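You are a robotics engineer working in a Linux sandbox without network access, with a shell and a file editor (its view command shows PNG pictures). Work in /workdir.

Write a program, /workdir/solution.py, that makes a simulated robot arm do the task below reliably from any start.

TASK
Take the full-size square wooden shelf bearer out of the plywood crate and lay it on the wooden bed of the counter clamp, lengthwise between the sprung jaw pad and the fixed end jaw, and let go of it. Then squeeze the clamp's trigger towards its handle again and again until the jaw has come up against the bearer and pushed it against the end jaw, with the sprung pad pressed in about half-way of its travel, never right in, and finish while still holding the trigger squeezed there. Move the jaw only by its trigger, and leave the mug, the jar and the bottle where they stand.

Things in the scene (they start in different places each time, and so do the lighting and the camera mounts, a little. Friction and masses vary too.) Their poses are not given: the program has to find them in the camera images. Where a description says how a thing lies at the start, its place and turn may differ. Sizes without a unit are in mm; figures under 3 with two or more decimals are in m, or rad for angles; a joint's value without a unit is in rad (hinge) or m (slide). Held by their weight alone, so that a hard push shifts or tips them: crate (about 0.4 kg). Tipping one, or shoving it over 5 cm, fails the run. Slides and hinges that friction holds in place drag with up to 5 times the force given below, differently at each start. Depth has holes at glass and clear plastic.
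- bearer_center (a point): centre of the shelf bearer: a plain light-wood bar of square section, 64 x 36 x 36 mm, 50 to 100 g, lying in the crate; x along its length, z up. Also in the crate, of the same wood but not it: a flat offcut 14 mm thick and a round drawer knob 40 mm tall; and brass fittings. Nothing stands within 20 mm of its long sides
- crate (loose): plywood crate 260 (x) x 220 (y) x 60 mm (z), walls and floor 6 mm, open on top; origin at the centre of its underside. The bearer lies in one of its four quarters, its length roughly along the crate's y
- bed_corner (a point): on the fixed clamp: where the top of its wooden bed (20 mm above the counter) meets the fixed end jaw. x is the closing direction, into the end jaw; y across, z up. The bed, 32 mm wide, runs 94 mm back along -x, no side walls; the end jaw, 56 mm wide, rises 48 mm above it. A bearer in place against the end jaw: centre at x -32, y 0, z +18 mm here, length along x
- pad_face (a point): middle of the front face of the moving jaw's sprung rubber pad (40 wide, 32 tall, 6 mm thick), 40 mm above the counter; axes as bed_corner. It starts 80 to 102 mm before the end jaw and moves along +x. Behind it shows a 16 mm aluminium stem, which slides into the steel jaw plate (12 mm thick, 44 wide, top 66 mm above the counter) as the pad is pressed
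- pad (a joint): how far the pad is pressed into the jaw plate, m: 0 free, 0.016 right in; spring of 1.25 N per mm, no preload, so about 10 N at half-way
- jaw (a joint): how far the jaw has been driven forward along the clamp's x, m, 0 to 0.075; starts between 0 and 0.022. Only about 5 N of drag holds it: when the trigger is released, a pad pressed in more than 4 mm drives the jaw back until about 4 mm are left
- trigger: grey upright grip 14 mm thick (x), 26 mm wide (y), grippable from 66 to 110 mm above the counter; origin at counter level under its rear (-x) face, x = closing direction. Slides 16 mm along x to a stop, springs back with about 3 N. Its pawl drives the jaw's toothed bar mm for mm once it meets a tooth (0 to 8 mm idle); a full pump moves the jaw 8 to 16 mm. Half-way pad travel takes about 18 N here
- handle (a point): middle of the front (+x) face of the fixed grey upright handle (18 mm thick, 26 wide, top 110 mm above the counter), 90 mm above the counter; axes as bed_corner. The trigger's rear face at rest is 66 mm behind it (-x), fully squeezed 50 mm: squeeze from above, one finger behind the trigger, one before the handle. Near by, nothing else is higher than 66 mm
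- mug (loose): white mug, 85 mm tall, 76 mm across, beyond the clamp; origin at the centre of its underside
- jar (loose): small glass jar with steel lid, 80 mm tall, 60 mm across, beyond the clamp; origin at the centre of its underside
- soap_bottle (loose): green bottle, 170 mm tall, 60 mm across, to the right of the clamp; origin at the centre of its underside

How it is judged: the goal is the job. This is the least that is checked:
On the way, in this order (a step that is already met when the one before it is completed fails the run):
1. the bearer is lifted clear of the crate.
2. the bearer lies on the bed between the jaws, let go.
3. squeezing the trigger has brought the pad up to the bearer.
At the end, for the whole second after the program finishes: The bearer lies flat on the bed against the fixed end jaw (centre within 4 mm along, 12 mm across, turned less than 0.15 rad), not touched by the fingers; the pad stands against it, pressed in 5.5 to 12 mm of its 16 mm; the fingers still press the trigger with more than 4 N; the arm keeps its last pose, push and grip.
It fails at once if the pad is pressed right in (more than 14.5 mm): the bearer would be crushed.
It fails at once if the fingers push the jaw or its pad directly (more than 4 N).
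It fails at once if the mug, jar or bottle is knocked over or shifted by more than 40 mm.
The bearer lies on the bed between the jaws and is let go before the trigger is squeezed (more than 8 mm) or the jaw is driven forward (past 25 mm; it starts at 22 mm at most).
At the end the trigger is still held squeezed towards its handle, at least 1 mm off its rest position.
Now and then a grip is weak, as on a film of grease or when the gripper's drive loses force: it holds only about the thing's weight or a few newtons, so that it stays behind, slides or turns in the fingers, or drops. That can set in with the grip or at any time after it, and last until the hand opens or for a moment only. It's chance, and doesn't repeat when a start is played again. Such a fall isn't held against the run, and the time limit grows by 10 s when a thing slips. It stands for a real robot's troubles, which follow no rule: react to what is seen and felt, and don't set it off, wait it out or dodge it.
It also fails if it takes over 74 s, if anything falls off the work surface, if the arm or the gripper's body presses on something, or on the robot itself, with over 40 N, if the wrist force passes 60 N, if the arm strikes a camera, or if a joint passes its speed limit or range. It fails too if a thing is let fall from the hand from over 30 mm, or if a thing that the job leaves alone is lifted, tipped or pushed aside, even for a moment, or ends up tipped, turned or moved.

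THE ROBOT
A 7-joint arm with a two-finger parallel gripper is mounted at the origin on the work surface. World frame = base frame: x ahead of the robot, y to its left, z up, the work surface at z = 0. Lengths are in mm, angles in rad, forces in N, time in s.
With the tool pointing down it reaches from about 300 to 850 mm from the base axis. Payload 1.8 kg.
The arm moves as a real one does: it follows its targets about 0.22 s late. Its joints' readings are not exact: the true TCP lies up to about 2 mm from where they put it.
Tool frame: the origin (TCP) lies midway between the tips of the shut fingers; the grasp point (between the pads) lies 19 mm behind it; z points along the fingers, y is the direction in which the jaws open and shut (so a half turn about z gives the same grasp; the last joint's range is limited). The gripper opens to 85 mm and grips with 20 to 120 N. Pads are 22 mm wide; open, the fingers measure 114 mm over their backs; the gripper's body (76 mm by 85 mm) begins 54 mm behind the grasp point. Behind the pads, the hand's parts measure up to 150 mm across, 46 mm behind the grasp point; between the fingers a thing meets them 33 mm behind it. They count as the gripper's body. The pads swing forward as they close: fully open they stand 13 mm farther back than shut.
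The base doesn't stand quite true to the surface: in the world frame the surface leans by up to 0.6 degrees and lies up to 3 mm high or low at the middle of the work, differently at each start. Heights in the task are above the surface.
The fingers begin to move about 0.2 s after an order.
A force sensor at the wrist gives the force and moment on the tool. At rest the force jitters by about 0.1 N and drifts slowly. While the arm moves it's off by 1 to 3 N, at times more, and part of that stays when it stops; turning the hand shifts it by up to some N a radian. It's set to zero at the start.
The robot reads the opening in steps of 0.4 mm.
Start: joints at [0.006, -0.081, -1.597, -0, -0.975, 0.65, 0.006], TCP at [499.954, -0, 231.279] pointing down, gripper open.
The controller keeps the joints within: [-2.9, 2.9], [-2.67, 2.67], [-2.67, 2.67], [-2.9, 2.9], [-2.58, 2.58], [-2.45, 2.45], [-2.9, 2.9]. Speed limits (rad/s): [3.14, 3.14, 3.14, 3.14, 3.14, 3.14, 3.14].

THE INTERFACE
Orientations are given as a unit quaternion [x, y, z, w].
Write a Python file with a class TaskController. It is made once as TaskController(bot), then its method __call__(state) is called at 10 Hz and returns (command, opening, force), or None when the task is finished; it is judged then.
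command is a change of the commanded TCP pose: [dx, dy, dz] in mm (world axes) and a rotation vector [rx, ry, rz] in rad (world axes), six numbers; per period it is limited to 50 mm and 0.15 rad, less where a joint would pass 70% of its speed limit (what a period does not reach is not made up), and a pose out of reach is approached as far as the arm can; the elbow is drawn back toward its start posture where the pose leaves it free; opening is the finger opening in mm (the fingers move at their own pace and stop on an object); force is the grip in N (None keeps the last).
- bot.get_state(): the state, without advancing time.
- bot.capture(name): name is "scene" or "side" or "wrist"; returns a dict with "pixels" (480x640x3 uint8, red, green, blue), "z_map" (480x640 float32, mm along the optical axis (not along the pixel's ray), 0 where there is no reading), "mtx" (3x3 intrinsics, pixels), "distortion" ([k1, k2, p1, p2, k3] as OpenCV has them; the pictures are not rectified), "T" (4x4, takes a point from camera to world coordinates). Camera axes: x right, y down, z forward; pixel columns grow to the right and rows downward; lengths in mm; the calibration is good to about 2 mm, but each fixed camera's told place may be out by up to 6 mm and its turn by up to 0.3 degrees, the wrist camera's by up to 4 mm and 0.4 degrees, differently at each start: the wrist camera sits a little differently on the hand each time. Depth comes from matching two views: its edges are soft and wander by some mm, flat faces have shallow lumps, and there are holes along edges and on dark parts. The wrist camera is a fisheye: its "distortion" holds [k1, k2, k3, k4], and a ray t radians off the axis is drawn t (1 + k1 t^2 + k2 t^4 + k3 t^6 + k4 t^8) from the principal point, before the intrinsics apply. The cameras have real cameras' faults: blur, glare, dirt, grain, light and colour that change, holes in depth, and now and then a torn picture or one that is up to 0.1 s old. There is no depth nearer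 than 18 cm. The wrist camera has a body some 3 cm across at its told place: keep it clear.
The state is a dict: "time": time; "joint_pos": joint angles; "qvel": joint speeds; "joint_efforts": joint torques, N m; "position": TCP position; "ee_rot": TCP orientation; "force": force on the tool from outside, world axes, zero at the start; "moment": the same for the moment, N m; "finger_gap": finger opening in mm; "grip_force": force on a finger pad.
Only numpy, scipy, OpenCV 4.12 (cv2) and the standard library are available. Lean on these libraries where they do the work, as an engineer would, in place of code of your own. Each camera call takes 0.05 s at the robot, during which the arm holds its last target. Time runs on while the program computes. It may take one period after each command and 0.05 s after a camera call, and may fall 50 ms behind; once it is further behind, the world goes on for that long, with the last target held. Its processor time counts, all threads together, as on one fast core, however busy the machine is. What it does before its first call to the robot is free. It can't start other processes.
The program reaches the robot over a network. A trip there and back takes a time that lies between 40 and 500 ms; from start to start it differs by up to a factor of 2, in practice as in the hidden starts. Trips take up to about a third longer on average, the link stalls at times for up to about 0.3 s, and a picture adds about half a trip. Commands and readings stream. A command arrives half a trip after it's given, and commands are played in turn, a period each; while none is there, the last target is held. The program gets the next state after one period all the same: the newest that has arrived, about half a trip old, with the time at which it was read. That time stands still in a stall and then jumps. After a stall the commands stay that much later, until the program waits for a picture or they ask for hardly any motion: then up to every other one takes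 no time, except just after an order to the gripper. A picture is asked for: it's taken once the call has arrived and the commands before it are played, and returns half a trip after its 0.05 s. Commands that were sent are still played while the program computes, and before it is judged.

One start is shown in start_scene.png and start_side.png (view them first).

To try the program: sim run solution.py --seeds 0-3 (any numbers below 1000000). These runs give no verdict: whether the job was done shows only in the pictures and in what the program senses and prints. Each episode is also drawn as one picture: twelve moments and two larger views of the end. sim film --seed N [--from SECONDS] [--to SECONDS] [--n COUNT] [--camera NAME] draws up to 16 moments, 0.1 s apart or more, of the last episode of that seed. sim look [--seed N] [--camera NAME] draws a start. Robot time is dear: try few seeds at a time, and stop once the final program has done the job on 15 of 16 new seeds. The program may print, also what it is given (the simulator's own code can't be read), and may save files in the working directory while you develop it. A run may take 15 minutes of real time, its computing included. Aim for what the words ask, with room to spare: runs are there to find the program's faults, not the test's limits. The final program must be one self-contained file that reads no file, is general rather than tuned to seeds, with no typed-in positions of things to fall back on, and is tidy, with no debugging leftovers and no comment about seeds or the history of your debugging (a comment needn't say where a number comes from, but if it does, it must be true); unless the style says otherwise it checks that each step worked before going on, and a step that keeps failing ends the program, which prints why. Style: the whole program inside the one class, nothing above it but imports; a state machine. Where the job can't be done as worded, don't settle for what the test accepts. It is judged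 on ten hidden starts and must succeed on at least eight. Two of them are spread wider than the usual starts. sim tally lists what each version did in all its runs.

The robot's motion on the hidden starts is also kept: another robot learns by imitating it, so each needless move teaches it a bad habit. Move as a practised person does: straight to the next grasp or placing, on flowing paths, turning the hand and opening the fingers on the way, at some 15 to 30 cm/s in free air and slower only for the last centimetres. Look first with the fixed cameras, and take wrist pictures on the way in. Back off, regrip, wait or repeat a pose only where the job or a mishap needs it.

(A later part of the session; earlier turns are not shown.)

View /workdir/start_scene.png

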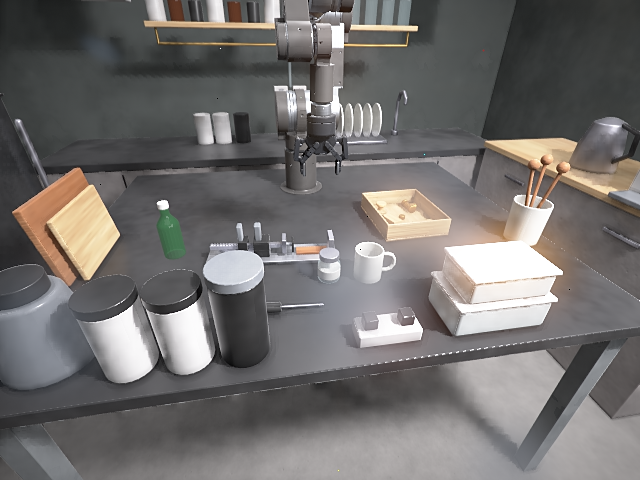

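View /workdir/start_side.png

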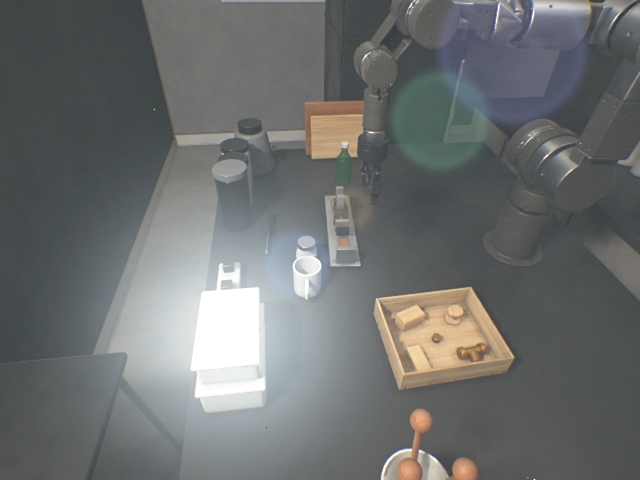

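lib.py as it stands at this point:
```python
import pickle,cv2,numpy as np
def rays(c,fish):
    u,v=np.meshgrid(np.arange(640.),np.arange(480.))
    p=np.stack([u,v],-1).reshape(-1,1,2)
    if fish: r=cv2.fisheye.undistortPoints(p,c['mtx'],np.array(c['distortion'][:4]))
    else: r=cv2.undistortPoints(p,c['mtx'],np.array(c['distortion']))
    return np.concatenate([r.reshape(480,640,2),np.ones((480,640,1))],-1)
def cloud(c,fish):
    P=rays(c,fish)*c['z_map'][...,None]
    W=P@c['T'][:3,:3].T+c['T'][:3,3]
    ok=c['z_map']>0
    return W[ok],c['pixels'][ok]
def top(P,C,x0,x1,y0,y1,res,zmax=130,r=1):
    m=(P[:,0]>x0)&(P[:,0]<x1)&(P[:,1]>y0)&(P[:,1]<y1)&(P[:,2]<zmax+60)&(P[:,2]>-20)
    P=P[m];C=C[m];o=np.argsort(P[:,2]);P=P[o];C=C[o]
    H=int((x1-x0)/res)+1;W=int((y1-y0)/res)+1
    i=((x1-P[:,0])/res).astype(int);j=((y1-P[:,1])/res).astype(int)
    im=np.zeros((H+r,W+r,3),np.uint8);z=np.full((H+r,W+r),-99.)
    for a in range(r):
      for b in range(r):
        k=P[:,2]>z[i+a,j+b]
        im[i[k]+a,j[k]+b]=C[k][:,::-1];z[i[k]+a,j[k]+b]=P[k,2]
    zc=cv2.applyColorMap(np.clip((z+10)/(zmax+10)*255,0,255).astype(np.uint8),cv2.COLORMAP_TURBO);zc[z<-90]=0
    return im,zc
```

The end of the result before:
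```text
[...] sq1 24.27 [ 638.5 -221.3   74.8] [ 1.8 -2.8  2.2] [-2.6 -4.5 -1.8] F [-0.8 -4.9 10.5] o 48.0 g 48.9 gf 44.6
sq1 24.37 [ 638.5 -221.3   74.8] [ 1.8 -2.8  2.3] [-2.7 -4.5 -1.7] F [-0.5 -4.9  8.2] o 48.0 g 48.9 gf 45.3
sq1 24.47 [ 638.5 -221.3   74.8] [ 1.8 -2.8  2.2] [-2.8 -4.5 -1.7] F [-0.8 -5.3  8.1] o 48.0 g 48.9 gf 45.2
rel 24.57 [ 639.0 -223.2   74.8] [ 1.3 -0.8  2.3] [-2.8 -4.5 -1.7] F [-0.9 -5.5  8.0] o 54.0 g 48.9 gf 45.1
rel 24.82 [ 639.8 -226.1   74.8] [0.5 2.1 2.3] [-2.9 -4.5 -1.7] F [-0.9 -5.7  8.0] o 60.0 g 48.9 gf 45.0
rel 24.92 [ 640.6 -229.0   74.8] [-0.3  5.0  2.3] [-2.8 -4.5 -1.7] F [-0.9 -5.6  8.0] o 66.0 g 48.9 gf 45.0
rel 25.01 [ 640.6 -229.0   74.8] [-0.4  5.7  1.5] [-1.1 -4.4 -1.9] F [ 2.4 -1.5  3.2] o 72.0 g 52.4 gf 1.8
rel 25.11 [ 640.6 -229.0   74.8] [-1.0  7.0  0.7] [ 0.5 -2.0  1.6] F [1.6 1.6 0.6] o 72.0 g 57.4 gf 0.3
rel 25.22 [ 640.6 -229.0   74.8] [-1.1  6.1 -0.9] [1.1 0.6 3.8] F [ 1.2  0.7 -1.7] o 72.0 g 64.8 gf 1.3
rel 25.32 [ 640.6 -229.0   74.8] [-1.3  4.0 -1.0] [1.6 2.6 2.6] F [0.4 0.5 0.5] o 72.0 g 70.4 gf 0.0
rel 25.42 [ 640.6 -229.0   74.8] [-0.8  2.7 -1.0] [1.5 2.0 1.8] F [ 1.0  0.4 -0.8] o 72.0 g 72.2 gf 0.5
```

View /workdir/pics/film_5_1.png

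```bash
cd /workdir; cat > sh.py <<'E'
from lib import *
import sys
log,shots=pickle.load(open(sys.argv[1],'rb'))[:2]
W=[s for s in shots if s[0]=='wrist'][int(sys.argv[2]):][:6]
ims=[]
for n,tag,t,s in W:
    z=s['z_map']; zc=cv2.applyColorMap(np.clip((z-170)*1.5,0,255).astype(np.uint8),cv2.COLORMAP_TURBO); zc[z==0]=0
    p=s['pixels'][...,::-1].copy(); cv2.putText(p,f'{tag} {t:.1f}',(5,20),0,.6,(0,255,0))
    ims.append(np.vstack([p,zc]))
while len(ims)<6: ims.append(ims[0]*0)
cv2.imwrite('pics/s.png',np.vstack([np.hstack(ims[:3]),np.hstack(ims[3:])]))
E
python3 sh.py d/x_582.pkl 1
```

View /workdir/pics/s.png

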